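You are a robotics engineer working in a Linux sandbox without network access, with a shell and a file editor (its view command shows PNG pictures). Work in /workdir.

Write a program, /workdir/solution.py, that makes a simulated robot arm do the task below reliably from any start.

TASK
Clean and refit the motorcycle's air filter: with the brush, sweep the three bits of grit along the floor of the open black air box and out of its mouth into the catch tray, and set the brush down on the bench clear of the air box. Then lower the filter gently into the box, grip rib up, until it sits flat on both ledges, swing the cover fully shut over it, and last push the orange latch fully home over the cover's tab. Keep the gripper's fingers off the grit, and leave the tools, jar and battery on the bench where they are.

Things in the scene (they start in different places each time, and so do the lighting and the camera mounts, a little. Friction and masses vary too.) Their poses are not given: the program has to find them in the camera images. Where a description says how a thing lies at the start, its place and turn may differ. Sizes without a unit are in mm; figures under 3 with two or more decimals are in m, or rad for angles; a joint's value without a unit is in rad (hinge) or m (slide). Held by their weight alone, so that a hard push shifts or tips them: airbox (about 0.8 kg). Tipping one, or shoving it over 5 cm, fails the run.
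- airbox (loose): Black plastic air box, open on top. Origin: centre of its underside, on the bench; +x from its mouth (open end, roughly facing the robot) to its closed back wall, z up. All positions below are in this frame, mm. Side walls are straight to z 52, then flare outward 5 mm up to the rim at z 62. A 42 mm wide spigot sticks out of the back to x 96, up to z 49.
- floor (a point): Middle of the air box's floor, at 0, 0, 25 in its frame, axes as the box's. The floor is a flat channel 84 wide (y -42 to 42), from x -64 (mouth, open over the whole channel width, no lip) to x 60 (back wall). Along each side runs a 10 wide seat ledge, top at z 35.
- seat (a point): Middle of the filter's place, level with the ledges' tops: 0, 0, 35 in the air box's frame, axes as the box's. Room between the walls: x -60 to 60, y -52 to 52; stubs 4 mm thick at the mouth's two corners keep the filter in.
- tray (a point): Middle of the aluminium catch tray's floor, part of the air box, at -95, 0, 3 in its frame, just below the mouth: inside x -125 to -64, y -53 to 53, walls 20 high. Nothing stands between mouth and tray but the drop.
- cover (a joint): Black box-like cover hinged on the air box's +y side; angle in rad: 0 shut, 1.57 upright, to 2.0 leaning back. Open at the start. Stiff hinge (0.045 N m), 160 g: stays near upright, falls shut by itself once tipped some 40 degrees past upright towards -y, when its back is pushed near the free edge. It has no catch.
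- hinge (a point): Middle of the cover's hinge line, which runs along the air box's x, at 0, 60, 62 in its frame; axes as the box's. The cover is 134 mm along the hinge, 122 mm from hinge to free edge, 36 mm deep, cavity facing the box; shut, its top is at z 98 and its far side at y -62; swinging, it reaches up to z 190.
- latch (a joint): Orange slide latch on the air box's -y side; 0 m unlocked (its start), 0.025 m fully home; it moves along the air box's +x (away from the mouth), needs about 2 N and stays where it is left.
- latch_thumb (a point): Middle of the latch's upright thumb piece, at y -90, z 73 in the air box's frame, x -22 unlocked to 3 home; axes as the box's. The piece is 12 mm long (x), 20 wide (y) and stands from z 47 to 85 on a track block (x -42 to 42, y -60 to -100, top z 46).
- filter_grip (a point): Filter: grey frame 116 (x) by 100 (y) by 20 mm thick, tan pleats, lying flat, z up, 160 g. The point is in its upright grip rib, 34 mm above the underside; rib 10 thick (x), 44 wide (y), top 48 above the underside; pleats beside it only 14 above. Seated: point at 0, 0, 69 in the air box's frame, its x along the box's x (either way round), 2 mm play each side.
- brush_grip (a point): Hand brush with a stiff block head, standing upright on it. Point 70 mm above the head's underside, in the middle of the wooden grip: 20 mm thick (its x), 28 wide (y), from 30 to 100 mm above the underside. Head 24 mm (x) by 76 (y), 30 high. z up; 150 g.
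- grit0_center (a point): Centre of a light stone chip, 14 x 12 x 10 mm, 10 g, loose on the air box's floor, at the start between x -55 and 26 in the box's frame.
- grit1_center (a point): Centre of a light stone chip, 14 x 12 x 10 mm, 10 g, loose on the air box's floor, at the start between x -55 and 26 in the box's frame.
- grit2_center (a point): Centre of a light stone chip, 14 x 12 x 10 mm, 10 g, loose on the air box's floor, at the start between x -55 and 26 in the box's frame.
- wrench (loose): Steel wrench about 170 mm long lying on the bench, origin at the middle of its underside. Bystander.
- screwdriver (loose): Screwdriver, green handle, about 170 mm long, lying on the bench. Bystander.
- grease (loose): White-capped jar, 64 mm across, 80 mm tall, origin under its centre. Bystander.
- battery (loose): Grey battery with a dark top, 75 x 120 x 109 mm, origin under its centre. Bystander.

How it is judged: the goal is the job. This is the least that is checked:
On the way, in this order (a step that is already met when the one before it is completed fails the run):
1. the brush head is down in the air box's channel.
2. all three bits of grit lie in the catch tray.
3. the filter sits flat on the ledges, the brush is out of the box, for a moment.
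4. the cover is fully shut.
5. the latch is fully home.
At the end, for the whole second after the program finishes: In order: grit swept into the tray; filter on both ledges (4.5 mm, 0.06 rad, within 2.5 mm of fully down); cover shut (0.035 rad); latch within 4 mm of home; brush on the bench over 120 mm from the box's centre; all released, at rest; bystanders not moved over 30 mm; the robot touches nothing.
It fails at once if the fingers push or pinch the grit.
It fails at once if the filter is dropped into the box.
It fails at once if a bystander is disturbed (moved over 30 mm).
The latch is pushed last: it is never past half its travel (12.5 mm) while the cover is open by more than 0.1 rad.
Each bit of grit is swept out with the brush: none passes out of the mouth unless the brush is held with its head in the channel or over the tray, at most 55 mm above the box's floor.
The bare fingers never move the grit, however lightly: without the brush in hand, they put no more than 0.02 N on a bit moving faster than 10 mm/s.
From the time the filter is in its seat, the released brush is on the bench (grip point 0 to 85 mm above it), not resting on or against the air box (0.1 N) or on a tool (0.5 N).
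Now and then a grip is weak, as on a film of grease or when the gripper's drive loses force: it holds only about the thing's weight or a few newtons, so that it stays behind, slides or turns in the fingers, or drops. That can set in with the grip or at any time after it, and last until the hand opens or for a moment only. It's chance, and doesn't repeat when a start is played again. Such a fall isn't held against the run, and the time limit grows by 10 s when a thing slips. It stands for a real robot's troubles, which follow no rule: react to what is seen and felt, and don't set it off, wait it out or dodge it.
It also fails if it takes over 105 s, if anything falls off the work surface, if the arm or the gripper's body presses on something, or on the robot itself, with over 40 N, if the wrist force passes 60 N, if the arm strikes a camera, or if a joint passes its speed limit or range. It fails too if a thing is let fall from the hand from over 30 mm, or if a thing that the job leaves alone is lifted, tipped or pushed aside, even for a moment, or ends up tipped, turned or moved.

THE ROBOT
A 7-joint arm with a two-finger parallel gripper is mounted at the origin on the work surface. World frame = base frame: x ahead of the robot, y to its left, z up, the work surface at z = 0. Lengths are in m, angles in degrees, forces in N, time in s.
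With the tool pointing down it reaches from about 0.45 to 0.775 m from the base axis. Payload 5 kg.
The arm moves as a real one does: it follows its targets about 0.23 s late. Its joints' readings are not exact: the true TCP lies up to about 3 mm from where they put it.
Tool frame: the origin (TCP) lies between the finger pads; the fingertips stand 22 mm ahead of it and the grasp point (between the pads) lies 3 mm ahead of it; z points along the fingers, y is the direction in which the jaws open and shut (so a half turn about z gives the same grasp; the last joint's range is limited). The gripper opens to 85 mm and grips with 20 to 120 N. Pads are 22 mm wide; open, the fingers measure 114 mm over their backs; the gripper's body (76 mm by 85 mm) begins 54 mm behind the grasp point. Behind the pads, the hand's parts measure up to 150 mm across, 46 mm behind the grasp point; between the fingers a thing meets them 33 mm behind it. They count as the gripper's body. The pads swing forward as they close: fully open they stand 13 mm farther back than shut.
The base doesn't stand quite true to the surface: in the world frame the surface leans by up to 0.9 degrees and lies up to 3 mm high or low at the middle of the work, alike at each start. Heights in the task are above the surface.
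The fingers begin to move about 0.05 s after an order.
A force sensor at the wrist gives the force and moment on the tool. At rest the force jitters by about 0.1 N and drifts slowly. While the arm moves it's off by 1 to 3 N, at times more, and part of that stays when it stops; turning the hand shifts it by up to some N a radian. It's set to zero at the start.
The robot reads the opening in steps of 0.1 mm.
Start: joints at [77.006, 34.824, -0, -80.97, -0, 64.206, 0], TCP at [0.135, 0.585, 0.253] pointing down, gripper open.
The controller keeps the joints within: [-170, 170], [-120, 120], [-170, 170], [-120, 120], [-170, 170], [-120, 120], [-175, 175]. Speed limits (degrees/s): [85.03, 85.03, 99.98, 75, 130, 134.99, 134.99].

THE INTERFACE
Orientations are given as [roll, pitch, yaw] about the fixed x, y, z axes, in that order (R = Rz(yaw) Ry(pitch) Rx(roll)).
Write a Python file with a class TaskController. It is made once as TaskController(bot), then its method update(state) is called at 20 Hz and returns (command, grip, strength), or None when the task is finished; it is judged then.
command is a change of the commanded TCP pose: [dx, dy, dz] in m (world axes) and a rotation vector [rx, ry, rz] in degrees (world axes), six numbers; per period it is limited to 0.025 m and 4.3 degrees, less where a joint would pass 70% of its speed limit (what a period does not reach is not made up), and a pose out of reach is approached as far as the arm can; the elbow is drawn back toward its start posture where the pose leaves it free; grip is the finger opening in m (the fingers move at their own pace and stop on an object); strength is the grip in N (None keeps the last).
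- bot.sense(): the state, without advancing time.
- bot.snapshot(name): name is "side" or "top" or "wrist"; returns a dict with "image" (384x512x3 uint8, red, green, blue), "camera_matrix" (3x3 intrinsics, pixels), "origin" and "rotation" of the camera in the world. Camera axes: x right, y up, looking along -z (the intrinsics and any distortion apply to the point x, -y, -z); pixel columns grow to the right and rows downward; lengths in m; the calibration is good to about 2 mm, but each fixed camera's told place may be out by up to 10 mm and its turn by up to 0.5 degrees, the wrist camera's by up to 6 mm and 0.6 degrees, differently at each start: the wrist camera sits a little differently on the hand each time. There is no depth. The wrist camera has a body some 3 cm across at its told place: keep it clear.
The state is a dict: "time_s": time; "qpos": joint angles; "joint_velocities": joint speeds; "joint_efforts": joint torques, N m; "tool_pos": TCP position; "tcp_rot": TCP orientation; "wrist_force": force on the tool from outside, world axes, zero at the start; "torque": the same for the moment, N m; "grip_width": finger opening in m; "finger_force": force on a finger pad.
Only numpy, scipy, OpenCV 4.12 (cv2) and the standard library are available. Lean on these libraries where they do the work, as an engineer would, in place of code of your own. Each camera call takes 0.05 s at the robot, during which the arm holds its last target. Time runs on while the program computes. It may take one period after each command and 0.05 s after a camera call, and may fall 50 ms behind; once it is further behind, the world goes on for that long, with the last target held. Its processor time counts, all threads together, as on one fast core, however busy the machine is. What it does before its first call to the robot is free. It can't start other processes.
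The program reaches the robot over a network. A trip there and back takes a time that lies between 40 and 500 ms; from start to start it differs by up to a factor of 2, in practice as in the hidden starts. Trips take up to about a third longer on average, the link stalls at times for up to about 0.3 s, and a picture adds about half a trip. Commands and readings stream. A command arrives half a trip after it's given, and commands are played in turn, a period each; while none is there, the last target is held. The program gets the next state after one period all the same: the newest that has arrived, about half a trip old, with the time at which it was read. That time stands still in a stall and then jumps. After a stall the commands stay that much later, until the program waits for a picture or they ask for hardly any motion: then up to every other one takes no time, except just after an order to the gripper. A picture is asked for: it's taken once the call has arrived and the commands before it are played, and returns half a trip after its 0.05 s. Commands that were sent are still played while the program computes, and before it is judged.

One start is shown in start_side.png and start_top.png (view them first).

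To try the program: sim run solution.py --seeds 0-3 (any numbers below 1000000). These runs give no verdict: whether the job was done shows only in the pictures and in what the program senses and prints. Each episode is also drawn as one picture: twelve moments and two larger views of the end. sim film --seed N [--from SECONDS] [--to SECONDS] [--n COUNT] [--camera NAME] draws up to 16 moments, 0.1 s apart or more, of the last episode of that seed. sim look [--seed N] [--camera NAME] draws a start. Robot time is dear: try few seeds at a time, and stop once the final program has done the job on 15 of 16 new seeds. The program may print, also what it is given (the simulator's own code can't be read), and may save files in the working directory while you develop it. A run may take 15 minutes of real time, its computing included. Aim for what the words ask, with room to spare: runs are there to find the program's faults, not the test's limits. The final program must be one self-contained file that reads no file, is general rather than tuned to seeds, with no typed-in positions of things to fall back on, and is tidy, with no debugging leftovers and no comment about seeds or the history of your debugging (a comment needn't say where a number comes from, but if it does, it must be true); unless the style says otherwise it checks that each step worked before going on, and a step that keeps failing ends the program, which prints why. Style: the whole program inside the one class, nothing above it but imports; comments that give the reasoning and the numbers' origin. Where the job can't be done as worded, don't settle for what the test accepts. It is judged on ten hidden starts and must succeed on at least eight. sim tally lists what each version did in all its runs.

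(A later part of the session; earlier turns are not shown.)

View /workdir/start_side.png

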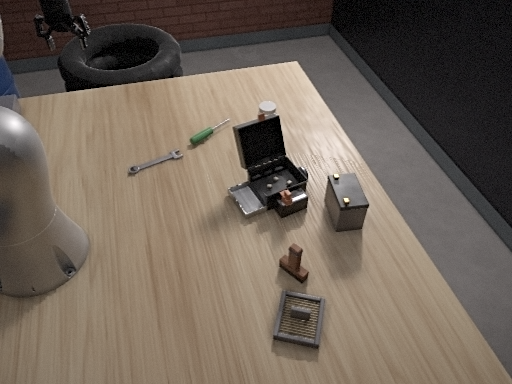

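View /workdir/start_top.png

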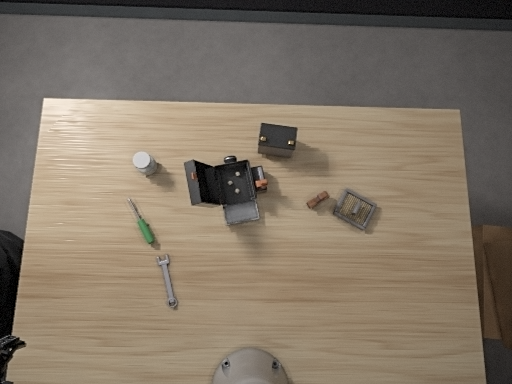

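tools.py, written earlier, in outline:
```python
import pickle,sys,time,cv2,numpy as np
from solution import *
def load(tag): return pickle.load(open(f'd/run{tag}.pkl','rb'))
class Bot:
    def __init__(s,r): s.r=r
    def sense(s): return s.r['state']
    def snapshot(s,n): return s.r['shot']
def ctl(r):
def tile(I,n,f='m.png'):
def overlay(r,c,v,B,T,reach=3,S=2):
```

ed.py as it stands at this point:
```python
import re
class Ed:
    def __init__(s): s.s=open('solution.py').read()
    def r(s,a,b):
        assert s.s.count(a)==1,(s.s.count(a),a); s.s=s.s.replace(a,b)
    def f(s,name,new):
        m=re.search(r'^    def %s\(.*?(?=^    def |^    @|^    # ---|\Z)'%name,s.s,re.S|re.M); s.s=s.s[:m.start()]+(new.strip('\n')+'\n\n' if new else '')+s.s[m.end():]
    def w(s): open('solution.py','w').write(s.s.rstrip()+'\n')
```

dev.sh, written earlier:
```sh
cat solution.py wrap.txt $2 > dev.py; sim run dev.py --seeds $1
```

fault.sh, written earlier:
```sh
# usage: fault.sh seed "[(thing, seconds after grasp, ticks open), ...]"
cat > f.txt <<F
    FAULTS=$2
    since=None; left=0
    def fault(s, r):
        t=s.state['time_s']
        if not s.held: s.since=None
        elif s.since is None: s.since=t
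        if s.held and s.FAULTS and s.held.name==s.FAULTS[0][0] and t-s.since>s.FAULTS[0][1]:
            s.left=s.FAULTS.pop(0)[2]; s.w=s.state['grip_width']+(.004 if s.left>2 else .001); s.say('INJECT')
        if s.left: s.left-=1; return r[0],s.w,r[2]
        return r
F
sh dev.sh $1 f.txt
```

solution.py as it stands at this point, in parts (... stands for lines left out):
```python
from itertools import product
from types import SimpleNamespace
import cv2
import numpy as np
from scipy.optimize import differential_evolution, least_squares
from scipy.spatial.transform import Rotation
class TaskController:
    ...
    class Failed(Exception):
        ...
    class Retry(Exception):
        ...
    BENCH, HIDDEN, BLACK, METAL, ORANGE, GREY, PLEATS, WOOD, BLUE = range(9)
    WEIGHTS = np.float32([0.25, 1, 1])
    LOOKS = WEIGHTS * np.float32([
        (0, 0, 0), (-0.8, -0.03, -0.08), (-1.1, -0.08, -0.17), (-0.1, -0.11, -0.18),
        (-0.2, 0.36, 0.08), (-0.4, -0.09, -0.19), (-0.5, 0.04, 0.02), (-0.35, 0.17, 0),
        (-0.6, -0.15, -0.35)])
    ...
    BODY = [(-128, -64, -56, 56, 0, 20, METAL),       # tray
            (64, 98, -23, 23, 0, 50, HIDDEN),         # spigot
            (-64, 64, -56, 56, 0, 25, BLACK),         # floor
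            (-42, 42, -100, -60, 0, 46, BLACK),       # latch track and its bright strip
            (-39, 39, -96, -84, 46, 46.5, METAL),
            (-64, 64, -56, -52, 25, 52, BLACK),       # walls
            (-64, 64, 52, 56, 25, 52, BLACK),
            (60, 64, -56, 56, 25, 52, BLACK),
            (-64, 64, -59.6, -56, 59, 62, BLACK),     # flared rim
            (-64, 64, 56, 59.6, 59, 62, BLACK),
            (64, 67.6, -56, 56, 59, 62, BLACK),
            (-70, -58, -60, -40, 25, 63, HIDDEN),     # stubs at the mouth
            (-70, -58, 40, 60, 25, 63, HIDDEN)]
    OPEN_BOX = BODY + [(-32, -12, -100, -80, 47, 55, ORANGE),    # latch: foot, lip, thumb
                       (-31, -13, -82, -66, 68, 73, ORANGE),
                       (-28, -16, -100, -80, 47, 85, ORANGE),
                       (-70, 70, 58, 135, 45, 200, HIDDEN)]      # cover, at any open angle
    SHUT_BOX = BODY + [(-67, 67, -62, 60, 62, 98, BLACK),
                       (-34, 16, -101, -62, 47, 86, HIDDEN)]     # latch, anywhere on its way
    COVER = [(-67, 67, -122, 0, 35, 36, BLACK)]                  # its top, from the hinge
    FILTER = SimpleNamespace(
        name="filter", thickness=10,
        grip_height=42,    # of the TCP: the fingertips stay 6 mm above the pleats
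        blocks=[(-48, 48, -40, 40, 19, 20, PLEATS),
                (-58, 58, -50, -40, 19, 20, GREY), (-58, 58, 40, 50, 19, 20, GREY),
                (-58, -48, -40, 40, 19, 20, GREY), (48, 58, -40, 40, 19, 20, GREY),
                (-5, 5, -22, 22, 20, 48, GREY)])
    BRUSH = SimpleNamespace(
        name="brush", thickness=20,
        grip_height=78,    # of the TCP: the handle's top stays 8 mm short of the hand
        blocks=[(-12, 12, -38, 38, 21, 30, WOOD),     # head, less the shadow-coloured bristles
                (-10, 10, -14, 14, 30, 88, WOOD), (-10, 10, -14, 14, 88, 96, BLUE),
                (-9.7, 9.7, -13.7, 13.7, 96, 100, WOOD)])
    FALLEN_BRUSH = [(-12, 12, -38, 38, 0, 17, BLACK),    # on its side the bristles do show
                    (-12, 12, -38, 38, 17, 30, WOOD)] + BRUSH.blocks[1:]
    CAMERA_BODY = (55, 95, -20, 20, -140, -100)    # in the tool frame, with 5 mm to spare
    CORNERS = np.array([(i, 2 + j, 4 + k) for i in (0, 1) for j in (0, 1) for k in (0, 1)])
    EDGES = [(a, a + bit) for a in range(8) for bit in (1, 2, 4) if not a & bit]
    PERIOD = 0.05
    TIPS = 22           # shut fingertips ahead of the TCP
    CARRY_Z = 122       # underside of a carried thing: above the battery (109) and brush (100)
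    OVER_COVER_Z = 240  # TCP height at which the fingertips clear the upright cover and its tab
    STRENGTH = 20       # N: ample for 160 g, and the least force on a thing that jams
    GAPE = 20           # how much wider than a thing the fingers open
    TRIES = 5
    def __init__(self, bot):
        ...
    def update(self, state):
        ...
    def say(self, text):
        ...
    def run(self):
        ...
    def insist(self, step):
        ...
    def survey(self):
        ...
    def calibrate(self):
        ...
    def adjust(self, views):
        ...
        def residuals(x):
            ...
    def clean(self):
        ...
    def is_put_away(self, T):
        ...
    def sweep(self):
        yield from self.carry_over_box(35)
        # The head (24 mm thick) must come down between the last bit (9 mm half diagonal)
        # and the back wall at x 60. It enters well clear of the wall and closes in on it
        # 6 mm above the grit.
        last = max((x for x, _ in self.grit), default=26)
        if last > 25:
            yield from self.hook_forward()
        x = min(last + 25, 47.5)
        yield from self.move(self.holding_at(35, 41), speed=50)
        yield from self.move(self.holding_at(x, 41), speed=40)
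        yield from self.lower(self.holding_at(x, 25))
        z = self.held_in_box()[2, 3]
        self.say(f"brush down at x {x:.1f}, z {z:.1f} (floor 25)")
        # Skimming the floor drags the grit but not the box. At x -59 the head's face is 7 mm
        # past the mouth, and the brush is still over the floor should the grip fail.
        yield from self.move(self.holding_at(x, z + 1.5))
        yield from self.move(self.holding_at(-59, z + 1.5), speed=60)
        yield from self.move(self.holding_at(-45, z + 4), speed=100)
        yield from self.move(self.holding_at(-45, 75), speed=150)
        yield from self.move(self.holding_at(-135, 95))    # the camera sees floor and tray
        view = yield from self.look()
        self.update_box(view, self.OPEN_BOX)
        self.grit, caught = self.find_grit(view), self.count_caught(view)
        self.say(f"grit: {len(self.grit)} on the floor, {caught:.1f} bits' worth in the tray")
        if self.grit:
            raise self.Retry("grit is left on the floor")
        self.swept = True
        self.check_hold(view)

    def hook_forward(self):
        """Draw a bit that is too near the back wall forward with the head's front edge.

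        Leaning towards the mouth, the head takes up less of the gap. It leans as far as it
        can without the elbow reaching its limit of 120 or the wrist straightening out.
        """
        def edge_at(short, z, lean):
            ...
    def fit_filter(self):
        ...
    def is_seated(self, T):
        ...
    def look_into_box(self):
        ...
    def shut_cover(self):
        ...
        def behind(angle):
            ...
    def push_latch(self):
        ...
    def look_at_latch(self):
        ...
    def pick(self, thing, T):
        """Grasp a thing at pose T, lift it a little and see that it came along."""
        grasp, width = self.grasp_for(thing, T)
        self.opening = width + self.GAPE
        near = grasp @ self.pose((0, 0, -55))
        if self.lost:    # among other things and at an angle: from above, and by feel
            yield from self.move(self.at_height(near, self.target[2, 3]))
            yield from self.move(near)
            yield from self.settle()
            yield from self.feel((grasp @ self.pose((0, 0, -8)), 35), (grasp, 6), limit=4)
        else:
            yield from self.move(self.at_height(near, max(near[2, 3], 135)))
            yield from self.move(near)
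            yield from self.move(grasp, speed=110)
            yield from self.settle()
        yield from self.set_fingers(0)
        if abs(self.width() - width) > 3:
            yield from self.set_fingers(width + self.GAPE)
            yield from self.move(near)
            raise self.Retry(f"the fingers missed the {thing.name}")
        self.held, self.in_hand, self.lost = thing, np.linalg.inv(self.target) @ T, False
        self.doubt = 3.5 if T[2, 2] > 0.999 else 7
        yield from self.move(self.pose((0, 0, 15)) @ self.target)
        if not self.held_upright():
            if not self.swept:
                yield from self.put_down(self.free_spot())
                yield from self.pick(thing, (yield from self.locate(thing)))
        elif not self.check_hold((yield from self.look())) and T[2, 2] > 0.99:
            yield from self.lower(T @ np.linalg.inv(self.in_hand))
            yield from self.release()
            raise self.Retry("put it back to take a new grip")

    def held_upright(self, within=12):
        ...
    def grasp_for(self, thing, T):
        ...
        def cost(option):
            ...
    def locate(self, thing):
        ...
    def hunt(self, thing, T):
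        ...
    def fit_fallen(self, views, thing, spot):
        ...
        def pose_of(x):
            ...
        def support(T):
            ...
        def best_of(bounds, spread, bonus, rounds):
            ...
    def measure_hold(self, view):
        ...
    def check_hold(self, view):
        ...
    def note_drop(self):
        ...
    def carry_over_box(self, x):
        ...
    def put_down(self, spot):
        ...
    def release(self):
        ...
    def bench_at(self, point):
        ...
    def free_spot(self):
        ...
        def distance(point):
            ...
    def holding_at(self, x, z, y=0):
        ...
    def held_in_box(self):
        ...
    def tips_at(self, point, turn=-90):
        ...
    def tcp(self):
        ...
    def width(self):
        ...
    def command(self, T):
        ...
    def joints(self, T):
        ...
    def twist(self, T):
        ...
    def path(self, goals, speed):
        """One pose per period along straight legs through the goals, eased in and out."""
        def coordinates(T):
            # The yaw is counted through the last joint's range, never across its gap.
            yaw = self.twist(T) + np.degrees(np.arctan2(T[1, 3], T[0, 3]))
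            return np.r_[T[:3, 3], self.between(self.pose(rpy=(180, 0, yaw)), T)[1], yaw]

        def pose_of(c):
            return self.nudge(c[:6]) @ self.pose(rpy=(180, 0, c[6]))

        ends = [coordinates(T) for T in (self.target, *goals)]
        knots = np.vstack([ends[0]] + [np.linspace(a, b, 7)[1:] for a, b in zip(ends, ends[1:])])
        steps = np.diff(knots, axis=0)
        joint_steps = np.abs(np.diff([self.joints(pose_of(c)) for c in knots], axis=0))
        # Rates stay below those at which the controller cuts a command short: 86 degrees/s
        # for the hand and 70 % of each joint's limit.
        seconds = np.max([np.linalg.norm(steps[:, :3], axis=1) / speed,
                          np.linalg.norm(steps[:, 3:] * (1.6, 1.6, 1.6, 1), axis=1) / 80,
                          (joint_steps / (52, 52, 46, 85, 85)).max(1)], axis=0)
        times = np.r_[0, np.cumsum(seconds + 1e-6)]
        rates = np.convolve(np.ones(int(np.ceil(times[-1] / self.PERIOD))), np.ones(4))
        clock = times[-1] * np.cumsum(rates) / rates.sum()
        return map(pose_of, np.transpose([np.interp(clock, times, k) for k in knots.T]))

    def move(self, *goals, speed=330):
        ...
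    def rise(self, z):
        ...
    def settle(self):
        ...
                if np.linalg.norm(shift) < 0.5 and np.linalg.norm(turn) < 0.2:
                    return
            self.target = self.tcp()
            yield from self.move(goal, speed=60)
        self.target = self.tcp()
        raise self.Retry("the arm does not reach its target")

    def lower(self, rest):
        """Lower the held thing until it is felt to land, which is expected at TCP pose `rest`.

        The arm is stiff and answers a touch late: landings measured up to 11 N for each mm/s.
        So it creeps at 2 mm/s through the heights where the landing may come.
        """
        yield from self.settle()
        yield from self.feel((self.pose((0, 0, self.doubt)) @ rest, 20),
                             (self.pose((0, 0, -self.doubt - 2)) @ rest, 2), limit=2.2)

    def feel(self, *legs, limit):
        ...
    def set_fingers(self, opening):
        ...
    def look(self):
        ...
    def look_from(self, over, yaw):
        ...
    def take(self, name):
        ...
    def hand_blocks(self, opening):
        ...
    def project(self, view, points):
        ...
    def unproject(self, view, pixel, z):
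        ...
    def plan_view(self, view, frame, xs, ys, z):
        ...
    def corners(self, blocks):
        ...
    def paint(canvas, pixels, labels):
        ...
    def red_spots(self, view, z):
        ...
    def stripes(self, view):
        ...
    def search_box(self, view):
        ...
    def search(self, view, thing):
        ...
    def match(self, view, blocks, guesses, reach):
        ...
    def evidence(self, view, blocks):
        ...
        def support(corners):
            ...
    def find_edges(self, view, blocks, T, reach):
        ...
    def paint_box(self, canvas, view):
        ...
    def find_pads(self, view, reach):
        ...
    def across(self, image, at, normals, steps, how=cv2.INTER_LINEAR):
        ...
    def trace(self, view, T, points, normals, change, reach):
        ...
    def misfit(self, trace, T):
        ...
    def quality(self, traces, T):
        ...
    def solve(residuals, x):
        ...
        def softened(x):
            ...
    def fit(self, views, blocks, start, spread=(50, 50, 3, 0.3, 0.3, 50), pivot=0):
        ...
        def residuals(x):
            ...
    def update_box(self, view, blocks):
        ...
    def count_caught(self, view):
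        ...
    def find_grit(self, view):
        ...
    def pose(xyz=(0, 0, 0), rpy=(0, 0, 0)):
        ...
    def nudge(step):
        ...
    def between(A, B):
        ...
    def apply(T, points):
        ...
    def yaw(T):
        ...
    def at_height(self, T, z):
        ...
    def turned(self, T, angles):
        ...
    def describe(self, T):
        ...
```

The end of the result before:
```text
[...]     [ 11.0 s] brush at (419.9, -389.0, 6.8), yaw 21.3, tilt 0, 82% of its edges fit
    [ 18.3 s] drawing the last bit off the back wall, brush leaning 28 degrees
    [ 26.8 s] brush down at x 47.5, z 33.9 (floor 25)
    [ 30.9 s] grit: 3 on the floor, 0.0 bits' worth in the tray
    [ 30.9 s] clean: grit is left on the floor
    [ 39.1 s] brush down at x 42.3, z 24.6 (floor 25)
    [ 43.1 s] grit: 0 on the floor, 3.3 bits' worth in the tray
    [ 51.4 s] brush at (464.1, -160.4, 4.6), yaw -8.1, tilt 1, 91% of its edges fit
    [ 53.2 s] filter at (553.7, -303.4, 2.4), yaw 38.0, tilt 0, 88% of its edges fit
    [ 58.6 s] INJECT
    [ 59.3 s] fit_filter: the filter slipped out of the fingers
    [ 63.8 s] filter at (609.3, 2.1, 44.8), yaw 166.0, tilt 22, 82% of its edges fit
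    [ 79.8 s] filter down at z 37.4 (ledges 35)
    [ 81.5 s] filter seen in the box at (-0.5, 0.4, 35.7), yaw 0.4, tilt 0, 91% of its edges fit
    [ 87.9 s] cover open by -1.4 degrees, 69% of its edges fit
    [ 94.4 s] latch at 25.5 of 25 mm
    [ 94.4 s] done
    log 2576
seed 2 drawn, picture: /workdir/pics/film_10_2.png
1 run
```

```bash
cd /workdir; python3 -c "
from tools import *
S,log=load('2576'); c,v=ctl(S[7])
for st,T,o in log[::2]:
    if 21<st['time_s']<24.2 or 26.5<st['time_s']<27.4:
        H=np.linalg.inv(S[7]['box'])@c.pose(st['tool_pos']*1000,st['tcp_rot'])@S[7]['in_hand']
        print(st['time_s'],c.apply(H,[(12,0,0),(-12,0,0)]).ravel(),st['wrist_force'],st['qpos'][[2,3,5]])
plot(log,10,50,'a.png'); S,log=load('9967'); plot(log,15,78,'b.png'); cv2.imwrite('p.png',np.vstack([cv2.imread('a.png'),cv2.imread('b.png')]))"
```

View /workdir/p.png

```text
21.0917 [55.81 -0.04 51.87 34.61 -0.04 40.61] [-0.71  0.69 -2.11] [ -14.74 -106.42    8.59]
21.1917 [57.72 -0.05 51.46 36.53 -0.05 40.2 ] [-1.41  0.45 -1.99] [ -14.62 -106.11    8.69]
21.2917 [58.66 -0.08 51.28 37.47 -0.08 40.02] [-0.99  0.69 -2.04] [ -14.56 -105.95    8.74]
21.3917 [59.07 -0.05 51.2  37.88 -0.05 39.94] [-1.09  0.43 -2.18] [ -14.54 -105.88    8.77]
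21.4917 [59.27 -0.04 51.19 38.07 -0.04 39.92] [-0.98  0.36 -2.18] [ -14.53 -105.85    8.78]
21.5833 [59.32 -0.05 51.16 38.13 -0.05 39.9 ] [-1.25  0.4  -2.16] [ -14.53 -105.84    8.79]
21.6917 [59.36 -0.03 51.14 38.16 -0.03 39.87] [-1.12  0.45 -1.95] [ -14.54 -105.84    8.79]
21.7917 [59.37 -0.02 50.95 38.18 -0.02 39.69] [-1.16  0.37 -1.94] [ -14.55 -105.83    8.76]
21.8917 [59.38 -0.03 50.46 38.19 -0.03 39.2 ] [-0.68 -0.06 -1.63] [ -14.55 -105.83    8.71]
21.9917 [59.38 -0.04 49.73 38.19 -0.04 38.47] [-0.75 -0.03 -1.98] [ -14.56 -105.83    8.62]
22.0917 [59.38 -0.04 48.87 38.19 -0.04 37.61] [-0.66 -0.1  -1.89] [ -14.57 -105.83    8.53]
22.1917 [59.38 -0.04 47.96 38.19 -0.04 36.7 ] [-1.12  0.53 -1.87] [ -14.57 -105.83    8.42]
22.2917 [59.38 -0.04 47.02 38.19 -0.05 35.76] [-1.02  0.5  -1.82] [ -14.58 -105.83    8.32]
22.3917 [59.38 -0.04 46.08 38.19 -0.04 34.82] [-0.67  0.06 -1.66] [ -14.59 -105.82    8.21]
22.4917 [59.38 -0.04 45.13 38.19 -0.04 33.87] [-1.29  0.23 -1.57] [ -14.59 -105.82    8.1 ]
22.5917 [59.57  0.02 44.34 38.38  0.02 33.07] [-0.5  -0.33  1.36] [ -14.6  -105.81    7.98]
22.6917 [59.86  0.11 43.63 38.68  0.11 32.35] [ 0.27 -0.14  4.52] [ -14.61 -105.8     7.85]
22.7917 [60.17  0.21 43.02 39.    0.21 31.72] [ 0.83 -0.54  7.77] [ -14.62 -105.78    7.73]
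22.8917 [60.21  0.21 42.91 39.04  0.21 31.61] [ 0.76 -0.5   5.84] [ -14.63 -105.78    7.71]
22.9917 [59.72  0.11 43.56 38.54  0.11 32.27] [-0.36 -0.03  2.81] [ -14.65 -105.83    7.81]
23.0917 [58.81  0.08 44.07 37.63  0.09 32.79] [-0.09  0.32  2.24] [ -14.71 -105.97    7.81]
23.1917 [57.28  0.11 44.37 36.1   0.11 33.09] [ 0.37 -0.19  3.21] [ -14.82 -106.23    7.72]
23.2833 [55.53  0.12 44.54 34.35  0.12 33.25] [-0.01  0.26  3.75] [ -14.94 -106.52    7.58]
23.3917 [53.23  0.15 44.64 32.05  0.15 33.35] [0.48 0.65 3.96] [ -15.11 -106.9     7.39]
23.4917 [50.99  0.16 44.68 29.81  0.16 33.39] [ 0.37 -0.16  4.38] [ -15.27 -107.27    7.2 ]
23.5917 [48.85  0.15 44.67 27.67  0.15 33.38] [0.8  0.31 4.15] [ -15.42 -107.62    7.03]
23.6917 [47.26  0.14 44.78 26.08  0.14 33.49] [-0.21  0.24  1.7 ] [ -15.52 -107.86    6.94]
23.7917 [45.99 -0.04 45.95 24.79 -0.05 34.69] [-1.18  0.49 -1.78] [ -15.58 -108.02    7.09]
23.8917 [45.63 -0.05 49.35 24.43 -0.05 38.09] [-0.96  0.59 -1.82] [ -15.62 -108.08    7.46]
23.9917 [45.47 -0.   52.59 24.25 -0.   41.37] [-2.05  0.29 -2.17] [ -15.52 -108.01    8.02]
24.0917 [45.42  0.01 53.72 24.01  0.01 42.87] [-2.35  0.91 -2.28] [ -14.49 -107.13    9.86]
24.1833 [45.87 -0.11 53.05 24.08 -0.11 43.  ] [-1.21  0.91 -1.89] [ -12.37 -105.04   13.57]
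26.5917 [59.45 -0.02 36.61 35.45 -0.02 36.61] [-1.07  0.1  -1.74] [ -0.47 -73.71  54.87]
26.6917 [59.46 -0.02 34.78 35.46 -0.02 34.78] [-0.9   0.33 -1.65] [ -0.45 -73.73  54.7 ]
26.7917 [59.96  0.06 33.3  35.96  0.06 33.27] [-0.06 -0.68 13.14] [ -0.44 -73.72  54.51]
26.8917 [60.14  0.15 32.01 36.14  0.15 31.98] [-3.2   0.6  22.52] [ -0.43 -73.71  54.38]
26.9917 [59.51  0.   30.42 35.51  0.   30.42] [-1.99  0.65 -3.44] [ -0.41 -73.76  54.29]
27.0917 [59.44 -0.04 31.8  35.44 -0.04 31.8 ] [-1.11  0.5  -2.12] [ -0.4  -73.75  54.43]
27.1917 [59.48 -0.03 33.39 35.48 -0.03 33.39] [-0.74  0.16 -2.15] [ -0.39 -73.74  54.57]
27.2917 [59.14  0.02 34.44 35.14  0.02 34.44] [-0.76  0.3  -1.93] [ -0.38 -73.81  54.62]
27.3917 [57.33 -0.03 34.92 33.33 -0.02 34.93] [-0.93  0.27 -2.03] [ -0.37 -74.2   54.47]
```

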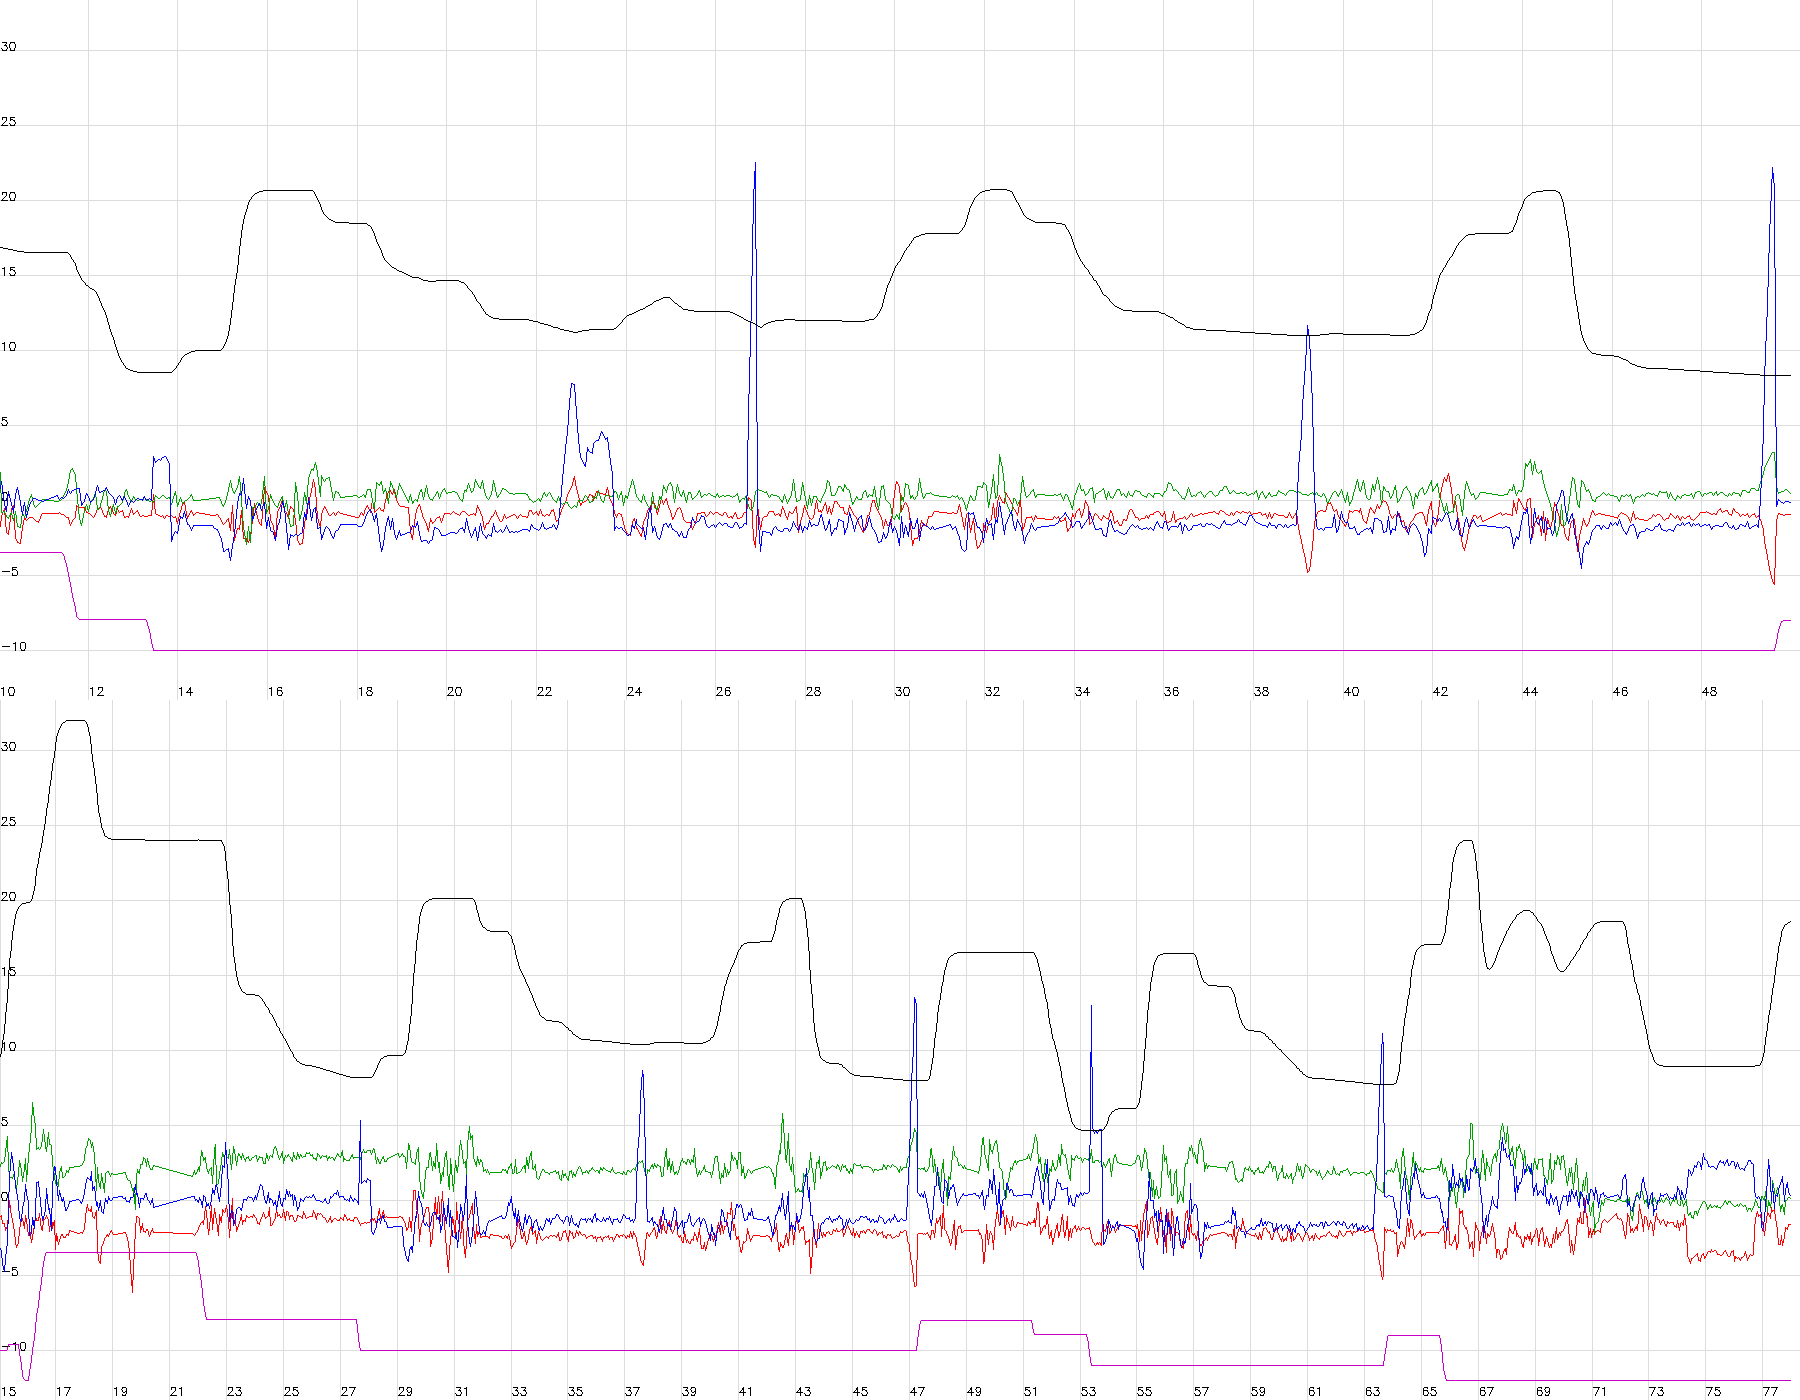

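```bash
cd /workdir; python3 - <<'E'
from ed import *
e=Ed()
e.r("self.hook_forward()","self.hook_forward(last)")
e.f('hook_forward','''
    def hook_forward(self, bit_x):
        """Draw a bit that is too near the back wall forward with the head's front edge.

        Leaning towards the mouth, the head takes up less of the gap. It leans enough to pass
        the bit by 2 mm, as far as the elbow (limit 120) can fold.
        """
        def edge_at(short, z):
            x = 60 - 24 * np.cos(np.radians(lean)) - short
            return (self.box @ self.pose((x, 0, z), (0, -lean, 0)) @ np.linalg.inv(self.box)
                    @ self.holding_at(12, 0))

        gap = 60 - (bit_x + 9.2 + 2)
        lean = np.clip(np.degrees(np.arccos(min(gap / 24, 1))), 20, 38)
        while lean > 20 and self.joints(edge_at(12, 30))[2] > 117:
            lean -= 1
        self.say(f"drawing the last bit off the back wall, brush leaning {lean:.0f} degrees")
        yield from self.move(edge_at(10, 66))
        yield from self.settle()
        yield from self.move(edge_at(10, 40), edge_at(0, 40), speed=50)
        yield from self.settle()
        yield from self.feel((edge_at(0, 30), 10), limit=6)
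        yield from self.move(self.pose(-12 * self.box[:3, 0]) @ self.target, speed=25)
        yield from self.move(edge_at(12, 45), speed=100)
        yield from self.move(self.holding_at(35, 52))
''')
e.r('''        yield from self.move(self.holding_at(x, 41), speed=40)
        yield from self.lower(self.holding_at(x, 25))
        z = self.held_in_box()[2, 3]
        self.say(f"brush down at x {x:.1f}, z {z:.1f} (floor 25)")
''','''        for _ in range(2):    # a bit whose corner is landed on tends to skid out of the way
            yield from self.move(self.holding_at(x, 41), speed=40)
            yield from self.lower(self.holding_at(x, 25), speed=10 if last > 22 else 20)
            z = self.held_in_box()[2, 3]
            self.say(f"brush down at x {x:.1f}, z {z:.1f} (floor 25)")
            if z < 31:
                break
''')
e.r("def lower(self, rest)","def lower(self, rest, speed=20)"); e.r("@ rest, 20),","@ rest, speed),")
e.r("(1.6, 1.6, 1.6, 1)","(2, 2, 2, 1)")
e.r("""    COVER = [(-67, 67, -122, 0, 35, 36, BLACK)]                  # its top, from the hinge
""","""    COVER = [(-66, 66, -165, -110, -16, 0, HIDDEN),              # from the hinge: the dark track
             (-66.6, 66.6, -122, 0, 35, 36, BLACK)]              # below it, and the cover's top
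""")
e.r("35), (grasp, 6)","45), (grasp, 8)")
e.w()
E
cat > t6.py <<'E'
from tools import *
import glob
for f in glob.glob('d/run[0-9]*.pkl'):
    S,log=pickle.load(open(f,'rb'))
    for r in S[-2:]:
        c,v=ctl(r); lid=c.box@c.pose((0,60,62))
        T,q=c.fit([v],c.COVER,lid,(0.2,0.2,0.05,20,0.02,0.1)); print(f,c.between(np.eye(4),np.linalg.inv(lid)@T),round(q,2))
E
python3 t6.py; sh fault.sh 1 "[('brush',2.2,8)]" & sleep 3;  sh fault.sh 6 "[('brush',11.3,8),('filter',1.9,8)]"; wait
```

```text
d/run2609.pkl (array([ 0.03,  0.  , -0.  ]), array([14.1 ,  0.  ,  0.01])) 0.15
d/run2609.pkl (array([-0.01,  0.  ,  0.  ]), array([-5.34,  0.  , -0.  ])) 0.3
d/run9967.pkl (array([-0.01, -0.18, -0.01]), array([ 1.96, -0.  ,  0.1 ])) 0.66
d/run9967.pkl (array([ 0.01, -0.2 , -0.01]), array([ 1.25, -0.  ,  0.13])) 0.65
d/run2576.pkl (array([-0.02, -0.39, -0.01]), array([ 1.47, -0.  ,  0.02])) 0.77
d/run2576.pkl (array([-0.09, -0.36, -0.01]), array([ 0.97, -0.  ,  0.04])) 0.77
d/run3415.pkl (array([-0.24, -0.42, -0.01]), array([ 1.12, -0.  ,  0.01])) 0.82
d/run3415.pkl (array([-0.28, -0.31, -0.01]), array([ 0.81, -0.  ,  0.08])) 0.76
d/run5706.pkl (array([-0.05, -0.18, -0.  ]), array([ 1.24, -0.  ,  0.11])) 0.76
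d/run5706.pkl (array([-0.17, -0.07,  0.  ]), array([ 1.03, -0.  ,  0.06])) 0.72
seed 1: ran (78.75 s, 2.3 s of it while the program computed)
  peaks (forces smoothed over 0.04 s; joint_speed as a share of its limit): {'wrist_N': 14.72, 'joint_speed': 0.58}
  printed:
    [  7.9 s] air box at (622.6, 149.0, 0.6), yaw 15.3, tilt 1, 82% of its edges fit; grit at x [-14, -43, 10]
    [ 10.9 s] brush at (516.2, -389.5, 1.3), yaw 145.3, tilt 1, 76% of its edges fit
    [ 15.7 s] INJECT
    [ 16.5 s] clean: the brush slipped out of the fingers
    [ 21.3 s] brush at (545.2, -229.5, 2.7), yaw -19.4, tilt 0, 68% of its edges fit
    [ 37.0 s] brush down at x 35.1, z 25.6 (floor 25)
    [ 41.0 s] grit: 0 on the floor, 3.1 bits' worth in the tray
    [ 48.2 s] brush at (579.6, -69.9, 0.2), yaw 3.8, tilt 0, 74% of its edges fit
    [ 50.0 s] filter at (628.9, -288.5, 4.3), yaw 164.4, tilt 0, 98% of its edges fit
    [ 62.6 s] filter down at z 34.7 (ledges 35)
    [ 64.3 s] filter seen in the box at (0.5, 0.1, 33.7), yaw 0.3, tilt 0, 82% of its edges fit
    [ 70.7 s] cover open by -2.0 degrees, 69% of its edges fit
    [ 77.1 s] latch at 25.8 of 25 mm
    [ 77.1 s] done
    log 9967
seed 1 drawn, picture: /workdir/pics/film_12_1.png
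1 run
seed 6: ran (85.57 s, 2.26 s of it while the program computed)
  peaks (forces smoothed over 0.04 s; joint_speed as a share of its limit): {'wrist_N': 13.39, 'joint_speed': 0.59}
  printed:
    [  8.4 s] air box at (693.5, -58.6, 3.6), yaw -4.5, tilt 0, 82% of its edges fit; grit at x [-14, -35, 16]
    [ 10.2 s] brush at (570.0, -174.9, 2.4), yaw 161.0, tilt 1, 82% of its edges fit
    [ 13.4 s] the brush slid 6 mm and turned 2 degrees
    [ 18.6 s] clean: put it back to take a new grip
    [ 19.8 s] brush at (570.2, -172.3, 2.2), yaw 162.1, tilt 1, 75% of its edges fit
    [ 31.4 s] brush down at x 41.0, z 24.7 (floor 25)
    [ 33.8 s] INJECT
    [ 35.4 s] grit: 0 on the floor, 3.0 bits' worth in the tray
    [ 35.4 s] the brush slid 32 mm and turned 1 degrees
    [ 42.0 s] brush at (633.4, -286.3, 3.4), yaw 166.9, tilt 1, 86% of its edges fit
    [ 44.0 s] filter at (533.4, -409.9, 4.7), yaw 91.9, tilt 0, 90% of its edges fit
    [ 48.7 s] INJECT
    [ 49.3 s] fit_filter: the filter slipped out of the fingers
    [ 53.8 s] filter at (558.0, -330.0, 4.0), yaw 106.5, tilt 0, 96% of its edges fit
    [ 69.6 s] filter down at z 35.6 (ledges 35)
    [ 71.5 s] filter seen in the box at (-0.8, 0.7, 35.6), yaw 0.4, tilt 1, 92% of its edges fit
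    [ 77.8 s] cover open by -0.8 degrees, 87% of its edges fit
    [ 84.0 s] latch at 25.0 of 25 mm
    [ 84.0 s] done
    log 9489
seed 6 drawn, picture: /workdir/pics/film_13_6.png
1 run
```

```bash
cd /workdir; sed -i 's/(-66.6, 66.6, -122, 0, 35, 36, BLACK)\]              #/(-66.6, 66.6, -122, 0, 33, 34.5, BLACK)]            #/' solution.py; python3 t6.py | grep -v 2609;  python3 -c "
from tools import *
S,log=load('9489'); I=[]
for i in (4,5,7,9):
    c,v=ctl(S[i]); T=S[5]['places']['brush']
    if c.held:
        s,q=c.measure_hold(v); up=c.pose((0,0,78)); print(c.between(c.in_hand@up,s@up),q); T=v.tcp@c.in_hand
    I.append(overlay(S[i],c,v,c.BRUSH.blocks,T,5,3)[250:1050,550:950])
tile(I,4)"
cat > f2.txt <<'E'
    done=False
    def carry_over_box(s,x):
        if not s.done:
            s.done=True
            yield from s.rise(130); yield from s.move(s.target@s.pose(rpy=(SIGN*32,0,0))); yield from s.settle()
            s.say('INJECT'); yield from s.set_fingers(85); yield from s.rise(220); s.note_drop()
        yield from Base.carry_over_box(s,x)
E
sed s/SIGN/1/ f2.txt > f3.txt; sh dev.sh 4-5 f3.txt
```

View /workdir/m.png

```text
d/run9967.pkl (array([ 0.13, -0.19,  0.  ]), array([ 0.47, -0.  ,  0.09])) 0.71
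d/run9967.pkl (array([ 0.11, -0.22,  0.  ]), array([-0.19, -0.  ,  0.15])) 0.71
d/run2576.pkl (array([ 0.03, -0.43, -0.  ]), array([-0.05, -0.  ,  0.05])) 0.88
d/run2576.pkl (array([ 0.01, -0.37,  0.  ]), array([-0.39, -0.  ,  0.08])) 0.85
d/run3415.pkl (array([-0.14, -0.43, -0.  ]), array([-0.34, -0.  ,  0.03])) 0.85
d/run3415.pkl (array([-0.17, -0.29, -0.  ]), array([-0.57, -0.  ,  0.1 ])) 0.84
d/run5706.pkl (array([-0.18, -0.08,  0.  ]), array([ 0.15, -0.  ,  0.05])) 0.71
d/run5706.pkl (array([-0.2 , -0.06,  0.  ]), array([-0.23, -0.  ,  0.04])) 0.66
d/run9489.pkl (array([-0.24, -0.27,  0.  ]), array([-0.38, -0.  ,  0.02])) 0.86
d/run9489.pkl (array([-0.22, -0.19, -0.  ]), array([-0.64, -0.  ,  0.12])) 0.85
(array([ 0.18, -0.29,  5.55]), array([ 0.03,  1.93, -0.15])) 0.6521739130434783
(array([ 0.13, -0.07,  1.71]), array([ 0.01,  2.04, -0.03])) 0.8153846153846154
(array([ 0.01,  0.92, 32.27]), array([-0.08,  1.09,  0.32])) 0.6825396825396826
seed 4: ran (104.42 s, 2.23 s of it while the program computed)
  peaks (forces smoothed over 0.04 s; joint_speed as a share of its limit): {'wrist_N': 18.3, 'joint_speed': 0.66}
  printed:
    [  7.7 s] air box at (552.5, 118.0, -0.6), yaw -14.6, tilt 0, 85% of its edges fit; grit at x [-39, -12, 25]
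    [ 10.6 s] brush at (596.7, -378.7, 0.9), yaw 107.0, tilt 1, 82% of its edges fit
    [ 15.8 s] INJECT
    [ 16.8 s] clean: the brush slipped out of the fingers
    [ 21.6 s] brush at (592.6, -430.1, 8.6), yaw -23.6, tilt 80, 58% of its edges fit
    [ 44.8 s] brush at (472.7, -91.1, -2.7), yaw 72.3, tilt 1, 70% of its edges fit
    [ 51.6 s] drawing the last bit off the back wall, brush leaning 20 degrees
    [ 62.9 s] brush down at x 47.5, z 24.8 (floor 25)
    [ 67.0 s] grit: 0 on the floor, 2.3 bits' worth in the tray
    [ 75.7 s] brush at (474.3, -80.7, -0.9), yaw 1.8, tilt 1, 88% of its edges fit
    [ 77.7 s] filter at (584.8, -213.7, 2.8), yaw 110.3, tilt 0, 87% of its edges fit
    [ 81.0 s] the filter slid 12 mm and turned -1 degrees
    [ 90.0 s] fit_filter: put it back to take a new grip
    [ 91.3 s] filter at (584.3, -213.1, 3.1), yaw 110.5, tilt 0, 81% of its edges fit
    [102.4 s] filter down at z 36.2 (ledges 35)
    log 2609
seed 5: ran (70.18 s, 1.18 s of it while the program computed)
  peaks (forces smoothed over 0.04 s; joint_speed as a share of its limit): {'wrist_N': 15.19, 'joint_speed': 0.69}
  printed:
    [  7.5 s] air box at (570.4, 172.0, -0.6), yaw -7.6, tilt 0, 84% of its edges fit; grit at x [-45, -19, 11]
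    [  9.8 s] brush at (514.5, -131.0, 0.3), yaw 6.4, tilt 0, 69% of its edges fit
    [ 18.4 s] clean: the arm does not reach its target
    [ 28.6 s] brush down at x 35.5, z 26.0 (floor 25)
    [ 32.5 s] grit: 0 on the floor, 2.9 bits' worth in the tray
    [ 39.9 s] brush at (479.6, -20.3, -4.1), yaw 8.0, tilt 0, 70% of its edges fit
    [ 42.0 s] filter at (548.5, -332.0, 3.3), yaw -41.4, tilt 0, 91% of its edges fit
    [ 54.2 s] filter down at z 35.0 (ledges 35)
    [ 55.9 s] filter seen in the box at (0.4, -0.3, 34.9), yaw 0.5, tilt 1, 94% of its edges fit
    [ 62.2 s] cover open by -0.1 degrees, 74% of its edges fit
    [ 68.6 s] latch at 26.2 of 25 mm
    [ 68.6 s] done
    log 5706
seed 4 drawn, picture: /workdir/pics/film_15_4.png
seed 5 drawn, picture: /workdir/pics/film_15_5.png
2 run
```

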